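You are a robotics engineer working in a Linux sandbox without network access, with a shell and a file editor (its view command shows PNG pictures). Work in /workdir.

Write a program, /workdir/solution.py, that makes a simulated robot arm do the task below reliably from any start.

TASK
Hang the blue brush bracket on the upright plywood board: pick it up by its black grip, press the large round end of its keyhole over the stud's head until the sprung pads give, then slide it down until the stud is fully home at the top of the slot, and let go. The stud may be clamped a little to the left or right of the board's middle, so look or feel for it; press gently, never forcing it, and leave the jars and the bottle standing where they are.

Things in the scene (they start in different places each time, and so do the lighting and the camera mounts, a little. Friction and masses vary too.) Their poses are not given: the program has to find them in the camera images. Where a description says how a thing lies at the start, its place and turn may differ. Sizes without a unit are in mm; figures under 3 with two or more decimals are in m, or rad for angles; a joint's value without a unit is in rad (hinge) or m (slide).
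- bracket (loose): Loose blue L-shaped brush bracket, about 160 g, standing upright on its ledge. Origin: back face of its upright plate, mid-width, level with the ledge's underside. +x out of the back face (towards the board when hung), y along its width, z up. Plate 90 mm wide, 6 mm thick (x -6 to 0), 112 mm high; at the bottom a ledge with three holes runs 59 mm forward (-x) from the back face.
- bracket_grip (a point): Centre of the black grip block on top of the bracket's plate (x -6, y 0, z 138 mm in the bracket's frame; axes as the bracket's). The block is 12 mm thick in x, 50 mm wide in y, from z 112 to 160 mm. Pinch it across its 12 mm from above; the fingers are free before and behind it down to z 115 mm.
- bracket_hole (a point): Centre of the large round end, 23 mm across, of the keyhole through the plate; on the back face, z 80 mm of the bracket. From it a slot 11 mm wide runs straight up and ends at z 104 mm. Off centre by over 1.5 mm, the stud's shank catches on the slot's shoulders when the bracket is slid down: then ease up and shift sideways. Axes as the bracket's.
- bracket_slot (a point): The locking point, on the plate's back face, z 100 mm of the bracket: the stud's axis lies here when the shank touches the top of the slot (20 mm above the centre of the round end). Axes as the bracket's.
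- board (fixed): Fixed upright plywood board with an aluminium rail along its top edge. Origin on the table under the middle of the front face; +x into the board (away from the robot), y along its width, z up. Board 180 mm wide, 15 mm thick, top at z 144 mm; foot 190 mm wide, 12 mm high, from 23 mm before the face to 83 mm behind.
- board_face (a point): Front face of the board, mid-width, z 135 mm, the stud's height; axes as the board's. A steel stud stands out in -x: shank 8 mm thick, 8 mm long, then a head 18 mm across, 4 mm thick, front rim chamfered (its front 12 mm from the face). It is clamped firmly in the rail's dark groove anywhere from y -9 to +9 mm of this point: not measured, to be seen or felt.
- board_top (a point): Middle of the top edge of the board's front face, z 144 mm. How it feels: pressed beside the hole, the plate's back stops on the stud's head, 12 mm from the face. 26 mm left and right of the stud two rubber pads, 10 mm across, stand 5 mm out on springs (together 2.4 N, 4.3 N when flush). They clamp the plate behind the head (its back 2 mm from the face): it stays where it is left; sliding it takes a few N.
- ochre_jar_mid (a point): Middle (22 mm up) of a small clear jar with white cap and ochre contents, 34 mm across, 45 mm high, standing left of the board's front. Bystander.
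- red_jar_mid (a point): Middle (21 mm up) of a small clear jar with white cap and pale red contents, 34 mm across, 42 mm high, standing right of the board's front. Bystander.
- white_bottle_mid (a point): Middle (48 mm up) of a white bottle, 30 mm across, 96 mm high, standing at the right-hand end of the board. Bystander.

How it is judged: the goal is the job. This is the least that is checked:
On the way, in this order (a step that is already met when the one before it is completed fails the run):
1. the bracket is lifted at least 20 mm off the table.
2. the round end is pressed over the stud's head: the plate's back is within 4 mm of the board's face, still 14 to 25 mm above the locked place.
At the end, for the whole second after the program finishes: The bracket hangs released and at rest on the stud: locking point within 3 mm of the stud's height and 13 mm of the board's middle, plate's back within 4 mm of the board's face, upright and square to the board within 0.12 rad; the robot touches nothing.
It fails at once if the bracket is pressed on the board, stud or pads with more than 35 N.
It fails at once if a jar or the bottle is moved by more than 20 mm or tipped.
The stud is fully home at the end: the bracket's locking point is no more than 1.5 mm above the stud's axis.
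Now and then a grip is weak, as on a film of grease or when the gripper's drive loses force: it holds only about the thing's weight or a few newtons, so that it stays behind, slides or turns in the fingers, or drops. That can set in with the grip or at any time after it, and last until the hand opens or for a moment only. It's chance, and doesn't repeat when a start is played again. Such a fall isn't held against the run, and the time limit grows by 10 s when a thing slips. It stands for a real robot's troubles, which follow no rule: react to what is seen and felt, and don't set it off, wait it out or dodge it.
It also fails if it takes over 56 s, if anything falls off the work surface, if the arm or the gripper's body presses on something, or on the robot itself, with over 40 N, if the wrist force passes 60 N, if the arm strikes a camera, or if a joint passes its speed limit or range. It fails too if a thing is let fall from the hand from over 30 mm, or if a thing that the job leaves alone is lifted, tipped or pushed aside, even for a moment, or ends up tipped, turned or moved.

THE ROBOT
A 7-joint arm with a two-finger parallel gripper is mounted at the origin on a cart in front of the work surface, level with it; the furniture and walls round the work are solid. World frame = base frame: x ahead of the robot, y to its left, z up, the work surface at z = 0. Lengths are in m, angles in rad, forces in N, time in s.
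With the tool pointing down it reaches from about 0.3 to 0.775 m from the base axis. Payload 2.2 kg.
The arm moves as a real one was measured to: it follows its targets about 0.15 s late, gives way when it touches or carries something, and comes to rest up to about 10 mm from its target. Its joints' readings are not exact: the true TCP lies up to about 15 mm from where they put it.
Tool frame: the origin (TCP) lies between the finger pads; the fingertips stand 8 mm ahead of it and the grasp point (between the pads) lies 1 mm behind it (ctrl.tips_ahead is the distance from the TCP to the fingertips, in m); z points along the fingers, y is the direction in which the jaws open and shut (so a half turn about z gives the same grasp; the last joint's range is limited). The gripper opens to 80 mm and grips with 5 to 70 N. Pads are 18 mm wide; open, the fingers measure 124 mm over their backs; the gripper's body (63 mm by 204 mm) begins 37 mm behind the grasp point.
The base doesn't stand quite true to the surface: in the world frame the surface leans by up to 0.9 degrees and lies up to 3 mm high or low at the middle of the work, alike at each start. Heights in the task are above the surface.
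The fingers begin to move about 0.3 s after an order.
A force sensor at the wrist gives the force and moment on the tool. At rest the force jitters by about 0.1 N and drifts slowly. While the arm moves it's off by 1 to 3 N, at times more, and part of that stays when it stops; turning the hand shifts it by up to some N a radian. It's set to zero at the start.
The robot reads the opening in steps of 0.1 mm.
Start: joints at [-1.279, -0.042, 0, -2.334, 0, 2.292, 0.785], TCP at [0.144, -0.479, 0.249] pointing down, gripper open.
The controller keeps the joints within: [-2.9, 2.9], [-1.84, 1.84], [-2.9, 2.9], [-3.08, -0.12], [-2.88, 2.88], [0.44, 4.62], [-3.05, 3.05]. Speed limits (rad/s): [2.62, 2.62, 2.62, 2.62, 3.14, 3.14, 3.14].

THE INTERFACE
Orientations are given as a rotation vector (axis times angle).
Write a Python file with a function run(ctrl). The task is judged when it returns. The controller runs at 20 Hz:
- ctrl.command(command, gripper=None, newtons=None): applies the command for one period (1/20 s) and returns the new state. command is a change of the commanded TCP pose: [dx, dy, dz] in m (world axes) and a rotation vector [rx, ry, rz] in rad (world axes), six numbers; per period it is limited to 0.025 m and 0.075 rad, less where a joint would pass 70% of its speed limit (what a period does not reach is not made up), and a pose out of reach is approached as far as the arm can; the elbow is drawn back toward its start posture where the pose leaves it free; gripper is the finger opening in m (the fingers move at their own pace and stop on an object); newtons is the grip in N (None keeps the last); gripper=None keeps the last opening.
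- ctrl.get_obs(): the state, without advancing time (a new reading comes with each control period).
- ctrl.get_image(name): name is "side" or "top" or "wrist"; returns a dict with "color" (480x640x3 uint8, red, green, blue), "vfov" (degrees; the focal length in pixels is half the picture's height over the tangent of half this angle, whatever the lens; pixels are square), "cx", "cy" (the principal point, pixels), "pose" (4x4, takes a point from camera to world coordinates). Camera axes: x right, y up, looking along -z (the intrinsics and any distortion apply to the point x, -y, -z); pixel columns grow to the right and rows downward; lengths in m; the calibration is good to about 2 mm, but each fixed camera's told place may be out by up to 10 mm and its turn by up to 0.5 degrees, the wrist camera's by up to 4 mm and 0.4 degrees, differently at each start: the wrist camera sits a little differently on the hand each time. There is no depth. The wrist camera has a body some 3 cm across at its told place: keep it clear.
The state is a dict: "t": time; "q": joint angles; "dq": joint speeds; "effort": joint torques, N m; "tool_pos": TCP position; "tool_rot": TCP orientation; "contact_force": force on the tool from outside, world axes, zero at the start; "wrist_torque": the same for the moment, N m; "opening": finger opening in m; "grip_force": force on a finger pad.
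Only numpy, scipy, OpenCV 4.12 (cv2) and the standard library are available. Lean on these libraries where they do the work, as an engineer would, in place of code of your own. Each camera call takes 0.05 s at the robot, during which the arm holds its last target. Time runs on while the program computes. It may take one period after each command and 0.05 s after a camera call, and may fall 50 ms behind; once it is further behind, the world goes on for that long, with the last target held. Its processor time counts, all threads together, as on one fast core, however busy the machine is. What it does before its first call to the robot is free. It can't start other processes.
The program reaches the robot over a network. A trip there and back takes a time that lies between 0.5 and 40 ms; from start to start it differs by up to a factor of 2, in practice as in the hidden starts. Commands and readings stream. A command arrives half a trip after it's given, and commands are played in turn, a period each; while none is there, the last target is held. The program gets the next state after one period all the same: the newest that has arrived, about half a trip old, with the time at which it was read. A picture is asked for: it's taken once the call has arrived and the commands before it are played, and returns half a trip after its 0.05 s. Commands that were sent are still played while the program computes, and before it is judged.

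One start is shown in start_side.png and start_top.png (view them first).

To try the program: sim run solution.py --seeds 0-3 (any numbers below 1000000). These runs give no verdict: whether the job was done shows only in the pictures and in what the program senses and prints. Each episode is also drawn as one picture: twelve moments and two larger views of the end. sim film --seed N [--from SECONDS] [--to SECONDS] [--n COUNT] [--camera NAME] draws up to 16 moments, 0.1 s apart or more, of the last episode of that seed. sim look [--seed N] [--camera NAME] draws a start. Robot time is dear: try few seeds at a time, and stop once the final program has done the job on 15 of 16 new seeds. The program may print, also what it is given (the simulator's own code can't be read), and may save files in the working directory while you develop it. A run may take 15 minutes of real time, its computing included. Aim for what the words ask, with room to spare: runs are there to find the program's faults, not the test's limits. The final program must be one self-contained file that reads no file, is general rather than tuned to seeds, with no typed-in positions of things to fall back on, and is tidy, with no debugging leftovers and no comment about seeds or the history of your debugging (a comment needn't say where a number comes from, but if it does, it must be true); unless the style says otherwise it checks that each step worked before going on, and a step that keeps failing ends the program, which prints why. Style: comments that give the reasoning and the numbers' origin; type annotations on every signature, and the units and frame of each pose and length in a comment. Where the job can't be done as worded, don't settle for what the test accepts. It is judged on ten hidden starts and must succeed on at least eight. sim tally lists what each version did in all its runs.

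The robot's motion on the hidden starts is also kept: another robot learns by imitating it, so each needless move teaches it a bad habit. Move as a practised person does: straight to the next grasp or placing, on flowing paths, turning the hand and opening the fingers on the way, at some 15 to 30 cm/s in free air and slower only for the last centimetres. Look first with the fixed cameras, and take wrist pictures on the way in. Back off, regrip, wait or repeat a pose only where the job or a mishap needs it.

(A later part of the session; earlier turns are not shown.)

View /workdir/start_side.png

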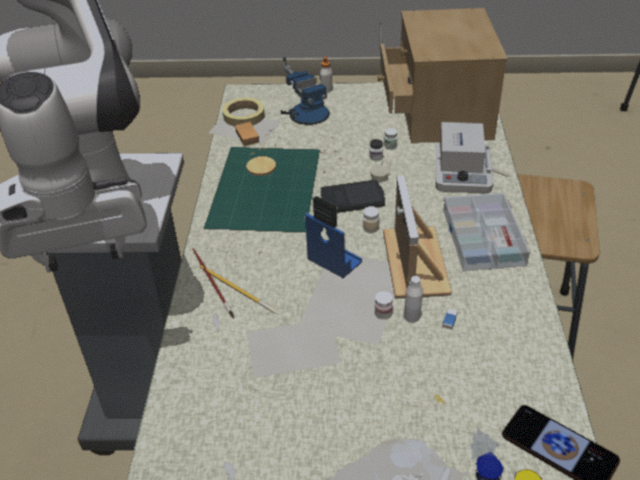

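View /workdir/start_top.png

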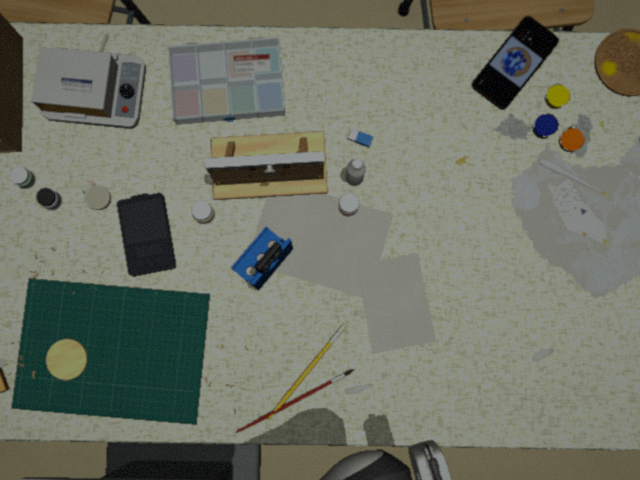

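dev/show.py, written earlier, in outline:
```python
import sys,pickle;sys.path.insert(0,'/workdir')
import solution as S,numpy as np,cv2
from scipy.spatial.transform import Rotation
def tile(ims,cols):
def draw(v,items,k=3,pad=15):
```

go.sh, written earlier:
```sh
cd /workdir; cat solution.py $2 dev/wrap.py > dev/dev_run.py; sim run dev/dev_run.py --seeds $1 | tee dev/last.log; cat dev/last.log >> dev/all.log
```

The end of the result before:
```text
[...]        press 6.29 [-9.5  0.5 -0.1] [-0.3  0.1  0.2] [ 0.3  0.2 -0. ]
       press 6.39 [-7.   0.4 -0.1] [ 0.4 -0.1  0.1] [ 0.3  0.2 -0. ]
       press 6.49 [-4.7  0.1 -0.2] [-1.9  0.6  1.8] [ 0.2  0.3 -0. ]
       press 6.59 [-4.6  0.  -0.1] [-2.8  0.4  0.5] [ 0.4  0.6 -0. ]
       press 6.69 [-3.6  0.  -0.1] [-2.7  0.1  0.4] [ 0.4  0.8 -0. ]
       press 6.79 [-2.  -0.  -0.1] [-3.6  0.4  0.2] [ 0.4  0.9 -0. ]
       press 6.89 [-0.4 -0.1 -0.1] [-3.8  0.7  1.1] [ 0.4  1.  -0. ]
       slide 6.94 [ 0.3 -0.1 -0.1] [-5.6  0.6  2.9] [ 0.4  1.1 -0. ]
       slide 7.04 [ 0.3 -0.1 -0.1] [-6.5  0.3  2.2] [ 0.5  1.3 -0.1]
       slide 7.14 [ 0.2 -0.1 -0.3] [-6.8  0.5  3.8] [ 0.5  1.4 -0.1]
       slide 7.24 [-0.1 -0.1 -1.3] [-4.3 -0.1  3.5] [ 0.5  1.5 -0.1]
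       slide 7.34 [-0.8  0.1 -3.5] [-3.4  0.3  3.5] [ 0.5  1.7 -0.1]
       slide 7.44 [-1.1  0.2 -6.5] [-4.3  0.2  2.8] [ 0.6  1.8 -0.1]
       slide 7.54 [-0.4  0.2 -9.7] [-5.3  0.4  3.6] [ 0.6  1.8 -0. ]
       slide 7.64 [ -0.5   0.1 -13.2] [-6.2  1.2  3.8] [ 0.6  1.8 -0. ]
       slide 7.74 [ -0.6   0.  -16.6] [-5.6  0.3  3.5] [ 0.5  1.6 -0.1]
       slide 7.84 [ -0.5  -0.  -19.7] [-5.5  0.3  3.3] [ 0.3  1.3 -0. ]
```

```bash
cd /workdir; python3 -c "
import sys;sys.path.insert(0,'dev')
from show import *
l=None
for c,g,n,o in load('r0a6958')['cmd']:
    if l is None or abs(o['grip_force']-l)>1: print('%.2f'%o['t'],o['tool_pos']*1000,'%.3f %.1f'%(o['opening']*1000,o['grip_force']),o['contact_force'])
    l=o['grip_force']
"; cat > dev/hook_drop.py <<'E'

_H={'t0':None,'done':False,'d':float(np.random.default_rng().uniform(*(0.2,2.9)))}
def _HOOK(s,g,n):
    o=s.o
    if o is None or _H['done']: return g,n
    if _H['t0'] is None and o['grip_force']>25:_H['t0']=o['t'];print('INJECT drop after %.2f'%_H['d'])
    if _H['t0'] is not None and o['t']>_H['t0']+_H['d']:
        if o['opening']>0.0128:_H['done']=True;return g,n
        return 0.0135,5.
    return g,n
E
bash dev/go.sh 20-27 dev/hook_drop.py | grep -E "^seed.*(ran|stop)|INJECT|MISHAP|REC"; python3 -c "
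import cv2,numpy as np,re
f=re.findall(r'picture: (\S+)',open('dev/last.log').read())
a=[cv2.imread(x) for x in f];print(a[0].shape)
a=[np.hstack([x[675:,:600],cv2.resize(x[450:675,900:],(600,450))[:,100:450]]) for x in a]
cv2.imwrite('m.png',np.vstack([np.hstack(a[i:i+2]) for i in range(0,len(a),2)]))"
```

View /workdir/m.png

```text
0.26 [ 143.62 -478.07  248.6 ] 80.546 0.0 [-0.09  0.   -0.03]
3.27 [ 470.9  -296.38  143.13] 11.742 50.0 [-0.66  0.34  0.43]
3.48 [ 471.17 -296.32  143.18] 11.742 37.6 [-0.28  0.32  0.95]
3.52 [ 471.18 -296.53  143.39] 11.845 35.8 [-0.16 -0.06 -2.43]
8.11 [ 565.83 -328.14  175.34] 11.742 50.0 [-8.77  1.55 11.07]
8.28 [ 565.59 -328.24  175.35] 11.845 20.0 [-3.63  1.41  4.83]
8.57 [ 565.59 -328.24  175.34] 13.493 1.4 [-2.75  0.6   2.52]
8.62 [ 565.55 -328.23  175.3 ] 17.304 0.0 [ 0.15 -0.02  0.25]
seed 20: ran (5.87 s, 0.07 s of it while the program computed)
    REC rc82df3
    INJECT drop after 0.84
    MISHAP 3.7667 the grip has gone weak
seed 21: ran (5.86 s, 0.07 s of it while the program computed)
    REC ra8659f
    INJECT drop after 0.56
    MISHAP 3.7583 the grip has gone weak
seed 22: ran (6.85 s, 0.05 s of it while the program computed)
    REC r8c97d9
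    INJECT drop after 1.58
    MISHAP 4.7583 the grip has gone weak
seed 23: ran (8.09 s, 0.07 s of it while the program computed)
    REC r75c81b
    INJECT drop after 2.73
    MISHAP 5.9917 the grip has gone weak
seed 24: ran (6.93 s, 0.08 s of it while the program computed)
    REC r81a918
    INJECT drop after 1.55
    MISHAP 4.85 the grip has gone weak
seed 25: ran (7.52 s, 0.1 s of it while the program computed)
    REC r6789f2
    INJECT drop after 2.01
    MISHAP 5.4167 the grip has gone weak
seed 26: ran (6.19 s, 0.05 s of it while the program computed)
    REC rbe799c
    INJECT drop after 0.90
    MISHAP 4.1167 the grip has gone weak
seed 27: ran (7.31 s, 0.09 s of it while the program computed)
    REC rf19df9
    INJECT drop after 1.78
    MISHAP 5.2083 the grip has gone weak
(1125, 1200, 3)
```

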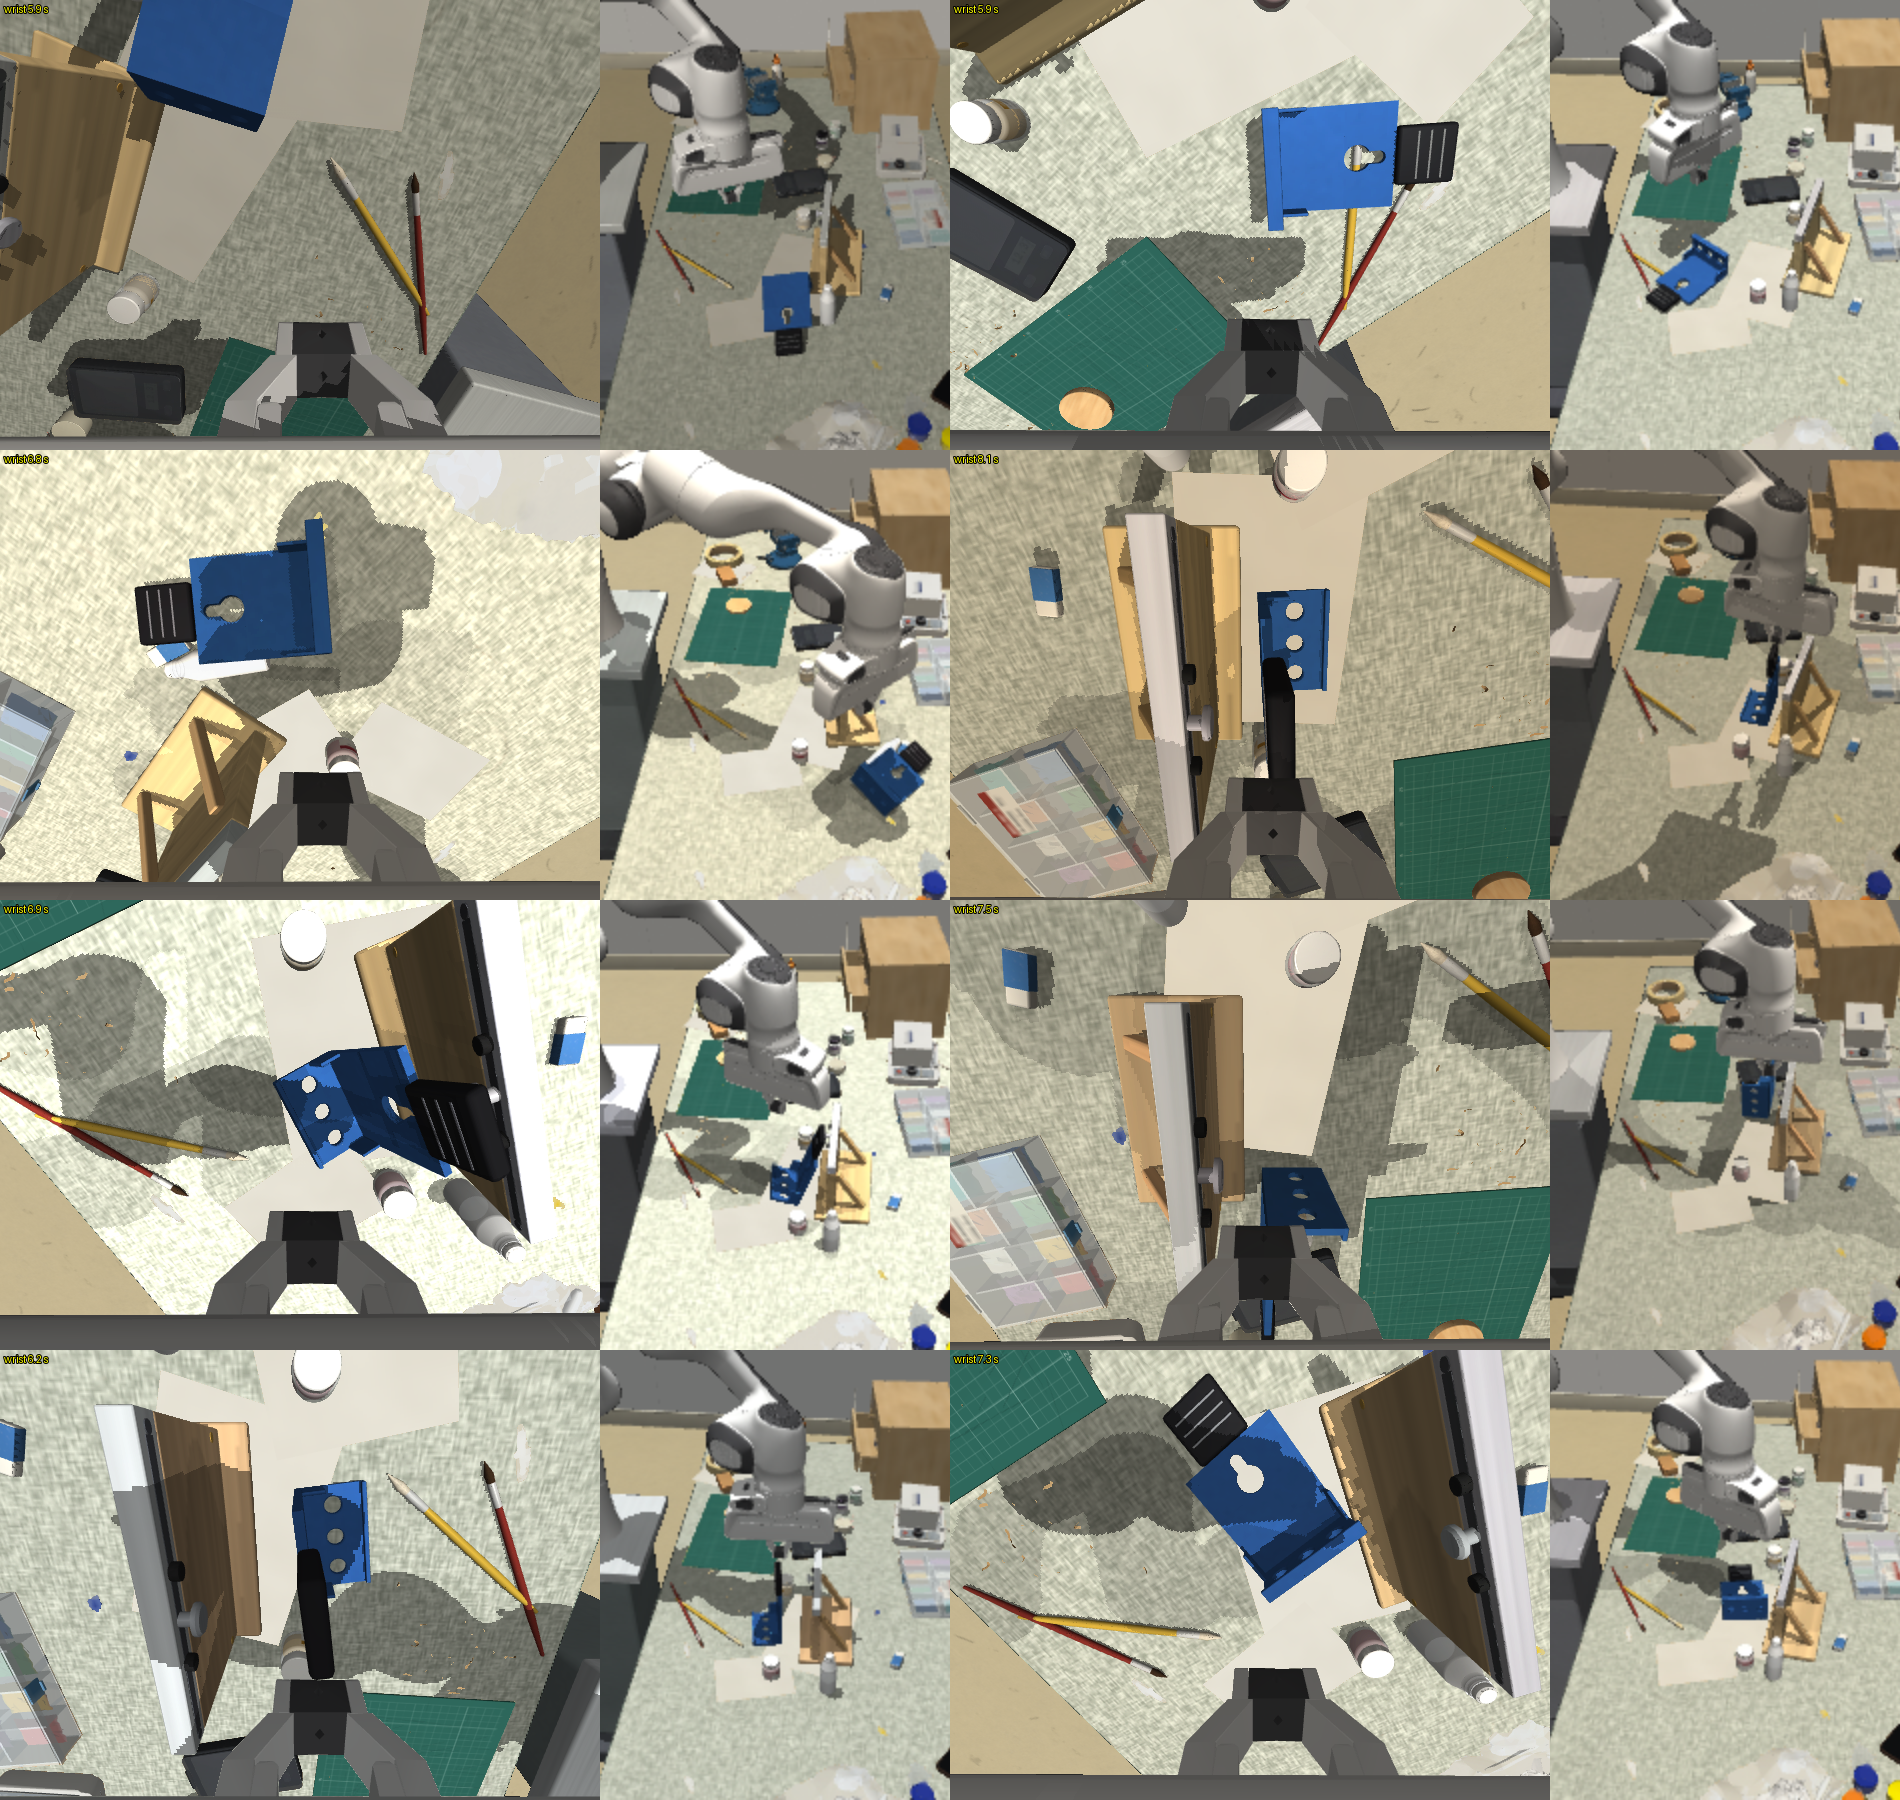

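```bash
cd /workdir; awk '/^seed 22: ran/,/^seed 23: ran/' dev/last.log; sim film --seed 22 --from 2.8 --to 5.6 --n 12 --camera top
```

```text
seed 22: ran (6.85 s, 0.05 s of it while the program computed)
  peaks (forces smoothed over 0.04 s; joint_speed as a share of its limit): {'wrist_N': 3.53, 'joint_speed': 0.54}
  printed:
    REC r8c97d9
    0.00 top board [ 992.  -661.4    0. ] [ 0.  0. 42.] stud 0.0 sup 0.00 0.00
    0.00 top bracket [ 438.6 -321.8    0. ] [-0.  0. -6.] stud 0.0 sup 0.92 0.00
    1.27 bracket [ 439.  -326.4    5.1] [-1.3 -0.3 -5.3] stud 0.0 sup 0.94 0.00
    1.63 bracket [ 440.1 -327.2    6.7] [-1.5 -0.2 -5.4] stud 0.0 sup 0.95 0.00
    INJECT drop after 1.58
    closed 3.15 0.011741999999999999 49.92836594581604 [-2.5  1.7 -0.2 -0.3 -2.3 -2.1]
    3.50 held [ 1.3  2.1 -0.7] [ 0.  -0.   0.1] sup 0.92 grip 49.9
    MISHAP 4.7583 the grip has gone weak
    0.011948 4.991335049271584 [ 0.61324303  0.79224979 -2.41371928]
    0.013493 0.0 [ 0.23017457 -0.50893792 -0.41794903]
    0.006592 0.0 [0.28781278 0.03348331 0.25692385]
seed 23: ran (8.09 s, 0.07 s of it while the program computed)
picture: /workdir/pics/part_1_22.png
```

```bash
cd /workdir; mkdir -p tops; for s in $(seq 20 99); do f=$(sim look --seed $s --camera top | awk '{print $2}'); mv $f tops/$s.png; done; cat > dev/tt.py <<'E'
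import sys,glob,time;sys.path.insert(0,'dev')
from show import *
d=load('s0')['top'];out=[]
for s in range(20,100):
    v=S.View(dict(d,color=cv2.imread(f'tops/{s}.png')[...,::-1]))
    r=S.search(v,S.BOARD[:3],[S.pose(turn=a*S.UP) for a in np.radians(np.arange(-45,46,3))],190)
    f=S.fit(v,S.BOARD[:3],r[0][1],[.01,.01,1e-4,1e-4,1e-4,.1],(6,3,2)) if r else None
    g=S.search(v,S.BRACKET,[S.pose(turn=a*S.UP) for a in np.radians(np.arange(0,360,8))],110)
    b=max((S.fit(v,S.BRACKET,x,[.01,.01,1e-4,1e-4,1e-4,.1],(4,2)) for _,x in g[:2]),key=lambda f:f.support)
    print(s,'%.2f %.2f'%(r[0][0],f.support),f.pose[:2,3],'%.0f | %.2f %.2f'%(np.degrees(S.yaw_of(f.pose)),g[0][0],b.support),S.apply(np.linalg.inv(f.pose),b.pose[:3,3])[:2])
    if r[0][0]<.7 or g[0][0]<.6: out.append(np.hstack([v.rgb[...,::-1],np.dstack([v.mask(S.BLUE),0*v.mask(S.BLUE),v.mask(S.WOOD)])*255]).astype(np.uint8))
cv2.imwrite('m.png',cv2.resize(tile(out[:12],2),None,fx=.75,fy=.75))
E
python3 dev/tt.py
```

View /workdir/m.png

```text
20 0.89 0.73 [ 0.6  -0.26] -4 | 0.57 0.84 [-0.19 -0.07]
21 0.54 0.46 [ 0.61 -0.22] -16 | 0.65 0.85 [-0.2  -0.05]
22 0.30 0.00 [ 0.98 -0.64] 39 | 0.76 0.88 [-0.2  0.6]
23 0.90 0.32 [ 0.61 -0.27] -16 | 0.70 0.82 [-0.15 -0.02]
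24 0.88 0.69 [ 0.61 -0.33] -4 | 0.76 0.80 [-0.16  0.03]
25 0.73 0.68 [ 0.6  -0.23] -9 | 0.64 0.81 [-0.12 -0.02]
26 0.87 0.61 [ 0.55 -0.29] 2 | 0.81 0.86 [-0.1  0. ]
27 0.85 0.50 [ 0.62 -0.3 ] -10 | 0.68 0.88 [-0.12  0.02]
28 0.89 0.59 [ 0.63 -0.23] -15 | 0.73 0.85 [-0.17  0.05]
29 0.89 0.51 [ 0.58 -0.3 ] -10 | 0.75 0.91 [-0.11 -0.05]
30 0.88 0.46 [ 0.64 -0.22] -3 | 0.81 0.96 [-0.09  0.02]
31 0.84 0.49 [ 0.64 -0.29] -5 | 0.66 0.82 [-0.21  0.02]
32 0.90 0.57 [ 0.61 -0.25] -9 | 0.81 0.91 [-0.15  0.07]
33 0.89 0.52 [ 0.57 -0.3 ] -11 | 0.69 0.75 [-0.13 -0.05]
34 0.47 0.68 [ 0.65 -0.21] 1 | 0.43 0.62 [-0.17  0.01]
35 0.60 0.62 [ 0.58 -0.26] 8 | 0.69 0.95 [-0.11 -0.07]
36 0.64 0.33 [ 0.57 -0.36] -6 | 0.71 0.82 [-0.1  -0.02]
37 0.75 0.63 [ 0.58 -0.32] 0 | 0.78 0.95 [-0.11 -0.04]
38 0.57 0.52 [ 0.6  -0.24] -1 | 0.76 0.74 [-0.13 -0.09]
39 0.87 0.59 [ 0.59 -0.27] 4 | 0.68 0.73 [-0.18  0.04]
40 0.89 0.55 [ 0.56 -0.27] -9 | 0.67 0.71 [-0.16 -0.03]
41 0.72 0.56 [ 0.62 -0.23] 4 | 0.49 0.69 [-0.14 -0.02]
42 0.64 0.36 [ 0.6  -0.33] -1 | 0.57 0.71 [-0.08 -0.01]
43 0.87 0.61 [ 0.63 -0.3 ] 6 | 0.78 0.78 [-0.16 -0.04]
44 0.90 0.90 [ 0.5  -0.39] 8 | 0.80 0.89 [0.12 0.18]
45 0.88 0.39 [ 0.6  -0.25] 5 | 0.77 0.91 [-0.2   0.09]
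46 0.92 0.57 [ 0.65 -0.31] -0 | 0.79 0.94 [-0.19  0.15]
47 0.93 0.74 [ 0.63 -0.24] -12 | 0.81 0.74 [-0.13  0.06]
48 0.85 0.47 [ 0.59 -0.22] 7 | 0.67 0.87 [-0.2  -0.02]
49 0.86 0.66 [ 0.58 -0.29] -3 | 0.81 0.85 [-0.15  0.07]
50 0.88 0.53 [ 0.55 -0.26] -6 | 0.71 0.92 [-0.12  0.02]
51 0.36 0.16 [ 0.62 -0.28] -3 | 0.80 0.89 [-0.12 -0.  ]
52 0.89 0.74 [ 0.58 -0.25] -17 | 0.80 0.97 [-0.09  0.02]
53 0.89 0.40 [ 0.56 -0.37] 6 | 0.77 0.91 [-0.14 -0.05]
54 0.55 0.47 [ 0.61 -0.23] -3 | 0.58 0.76 [-0.18  0.01]
55 0.86 0.38 [ 0.59 -0.26] -1 | 0.72 0.78 [-0.14  0.03]
56 0.89 0.70 [ 0.62 -0.29] 3 | 0.82 0.86 [-0.2   0.12]
57 0.83 0.58 [ 0.55 -0.25] -8 | 0.66 0.71 [-0.12  0.  ]
58 0.84 0.66 [ 0.58 -0.28] -12 | 0.58 0.83 [-0.11 -0.13]
59 0.48 0.54 [ 0.58 -0.28] -7 | 0.70 0.81 [-0.16  0.01]
60 0.88 0.91 [ 0.54 -0.39] 8 | 0.40 0.11 [0.08 0.21]
61 0.91 0.78 [ 0.63 -0.24] 2 | 0.76 0.85 [-0.13 -0.04]
62 0.80 0.65 [ 0.58 -0.29] -1 | 0.70 0.81 [-0.15  0.03]
63 0.73 0.60 [ 0.5  -0.32] -4 | 0.67 0.79 [-0.16 -0.07]
64 0.51 0.70 [ 0.62 -0.26] -9 | 0.72 0.90 [-0.25  0.02]
65 0.91 0.62 [ 0.59 -0.28] -11 | 0.74 0.93 [-0.17  0.  ]
66 0.84 0.52 [ 0.63 -0.21] -1 | 0.67 0.80 [-0.12 -0.04]
67 0.82 0.61 [ 0.58 -0.39] -10 | 0.79 0.76 [-0.03  0.22]
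68 0.88 0.55 [ 0.53 -0.33] -2 | 0.67 0.88 [-0.13 -0.05]
69 0.86 0.60 [ 0.61 -0.21] 3 | 0.64 0.78 [-0.2  -0.02]
70 0.88 0.71 [ 0.6 -0.2] -1 | 0.83 0.92 [-0.15 -0.05]
71 0.38 0.46 [ 0.61 -0.23] -2 | 0.67 0.78 [-0.15  0.07]
72 0.90 0.76 [ 0.62 -0.32] -15 | 0.68 0.87 [-0.11  0.06]
73 0.84 0.38 [ 0.63 -0.22] 8 | 0.71 0.91 [-0.17  0.04]
74 0.85 0.48 [ 0.59 -0.24] 0 | 0.69 0.75 [-0.14  0.01]
75 0.80 0.28 [ 0.59 -0.24] 0 | 0.78 0.89 [-0.16  0.04]
76 0.83 0.77 [ 0.6  -0.24] 1 | 0.69 0.91 [-0.14 -0.07]
77 0.85 0.55 [ 0.64 -0.26] -8 | 0.77 0.87 [-0.12  0.06]
78 0.50 0.66 [ 0.61 -0.21] 4 | 0.73 0.85 [-0.18  0.02]
79 0.86 0.57 [ 0.57 -0.37] -18 | 0.44 0.65 [-0.13  0.08]
80 0.82 0.40 [ 0.6  -0.25] -2 | 0.73 0.75 [-0.21  0.03]
81 0.86 0.42 [ 0.59 -0.24] -1 | 0.55 0.72 [-0.12 -0.  ]
82 0.86 0.58 [ 0.64 -0.21] 1 | 0.79 0.88 [-0.1  -0.09]
83 0.34 0.00 [ 1.01 -0.65] 27 | 0.73 0.85 [-0.3   0.57]
84 0.80 0.56 [ 0.58 -0.25] 4 | 0.75 0.94 [-0.14 -0.07]
85 0.77 0.93 [ 0.49 -0.33] -5 | 0.77 0.92 [0.02 0.21]
86 0.86 0.85 [ 0.63 -0.34] -9 | 0.48 0.73 [-0.15  0.02]
87 0.85 0.79 [ 0.61 -0.21] -5 | 0.69 0.95 [-0.14  0.01]
88 0.89 0.51 [ 0.58 -0.24] -0 | 0.80 0.86 [-0.11 -0.01]
89 0.88 0.56 [ 0.61 -0.25] -17 | 0.83 0.99 [-0.1   0.05]
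90 0.88 0.91 [ 0.59 -0.31] -8 | 0.38 0.28 [-0.13 -0.05]
91 0.90 0.75 [ 0.63 -0.27] -11 | 0.84 0.86 [-0.12  0.02]
92 0.85 0.48 [ 0.61 -0.32] -7 | 0.55 0.74 [-0.13  0.03]
93 0.78 0.56 [ 0.57 -0.26] -5 | 0.79 0.84 [-0.18  0.05]
94 0.86 0.86 [ 0.62 -0.3 ] -17 | 0.80 0.93 [-0.19  0.01]
95 0.91 0.77 [ 0.63 -0.21] -8 | 0.78 0.94 [-0.22 -0.06]
96 0.86 0.47 [ 0.58 -0.23] -6 | 0.77 0.91 [-0.12  0.03]
97 0.88 0.54 [ 0.6  -0.19] 8 | 0.71 0.88 [-0.16 -0.04]
98 0.31 0.00 [ 0.99 -0.62] 27 | 0.63 0.72 [-0.36  0.63]
99 0.32 0.04 [ 0.98 -0.62] 37 | 0.78 0.89 [-0.2   0.66]
```

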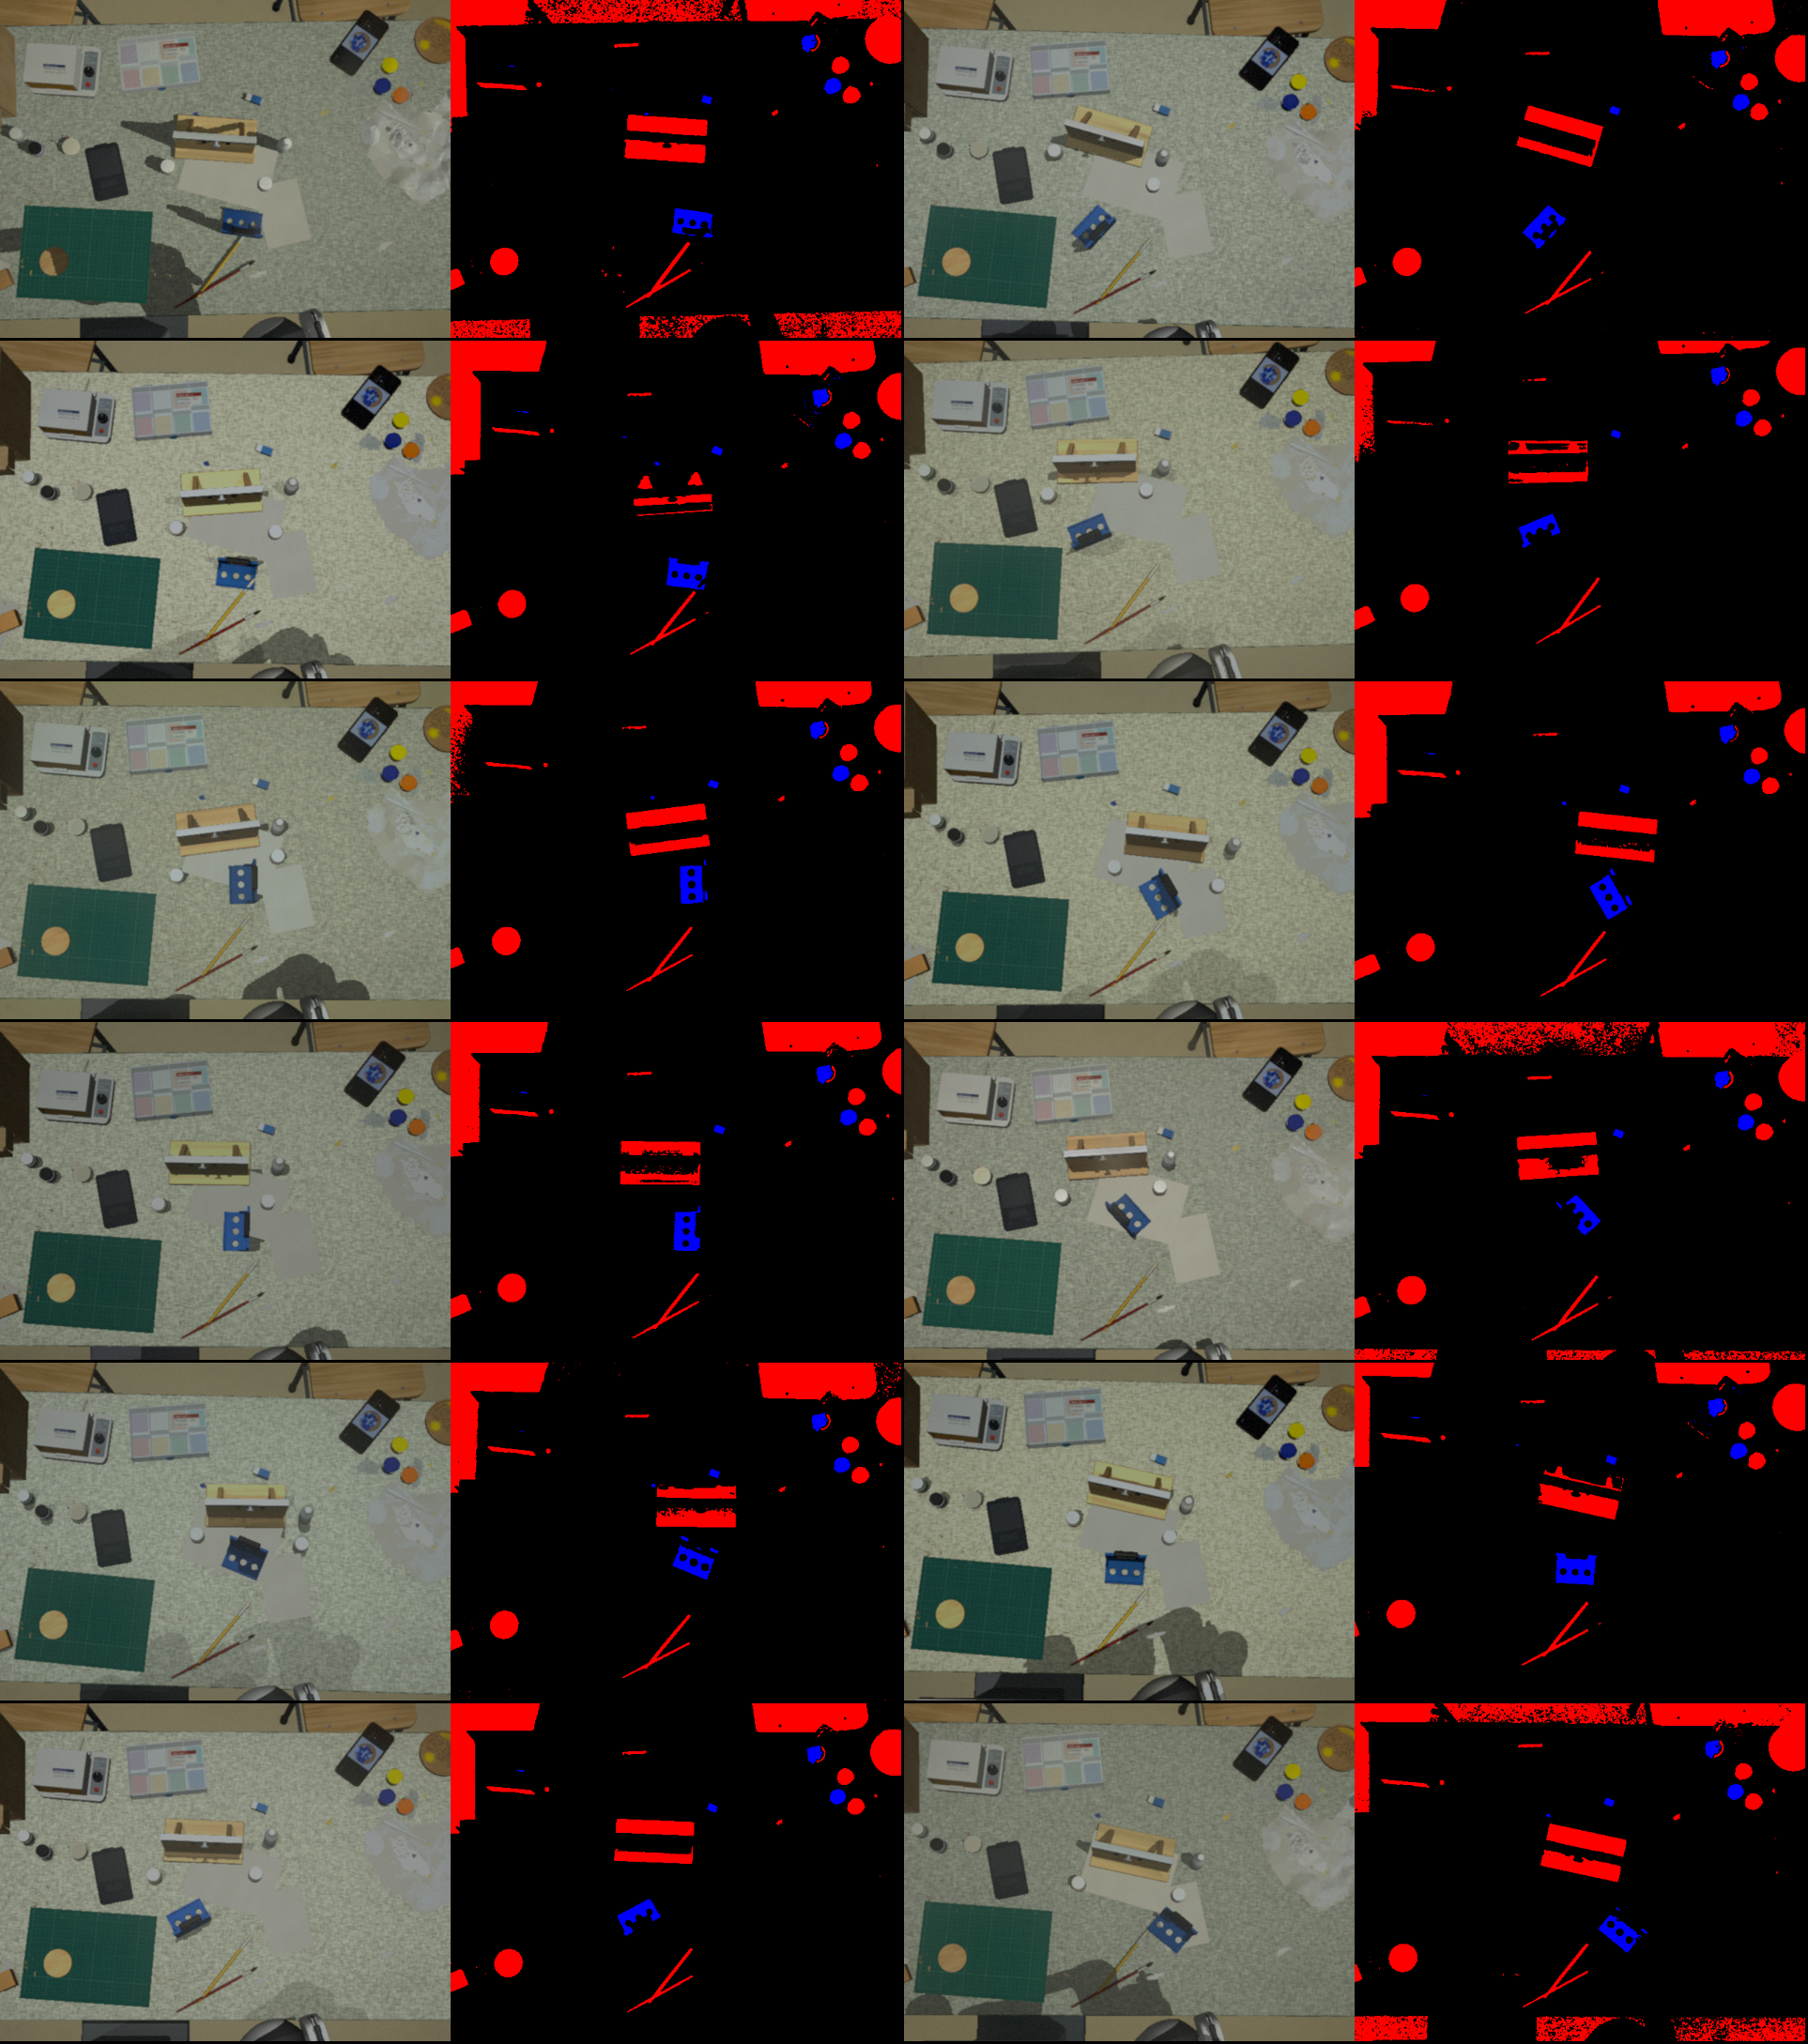

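```bash
cd /workdir; for s in $(seq 100 219); do f=$(sim look --seed $s --camera top | awk '{print $2}'); mv $f tops/$s.png; done; python3 -c "
import cv2,numpy as np
a=[cv2.resize(cv2.imread(f'tops/{s}.png')[60:400,60:480],None,fx=1.5,fy=1.5) for s in (44,60,67,85,90,58)]
cv2.imwrite('m.png',np.vstack([np.hstack(a[:3]),np.hstack(a[3:])]))"
```

View /workdir/m.png

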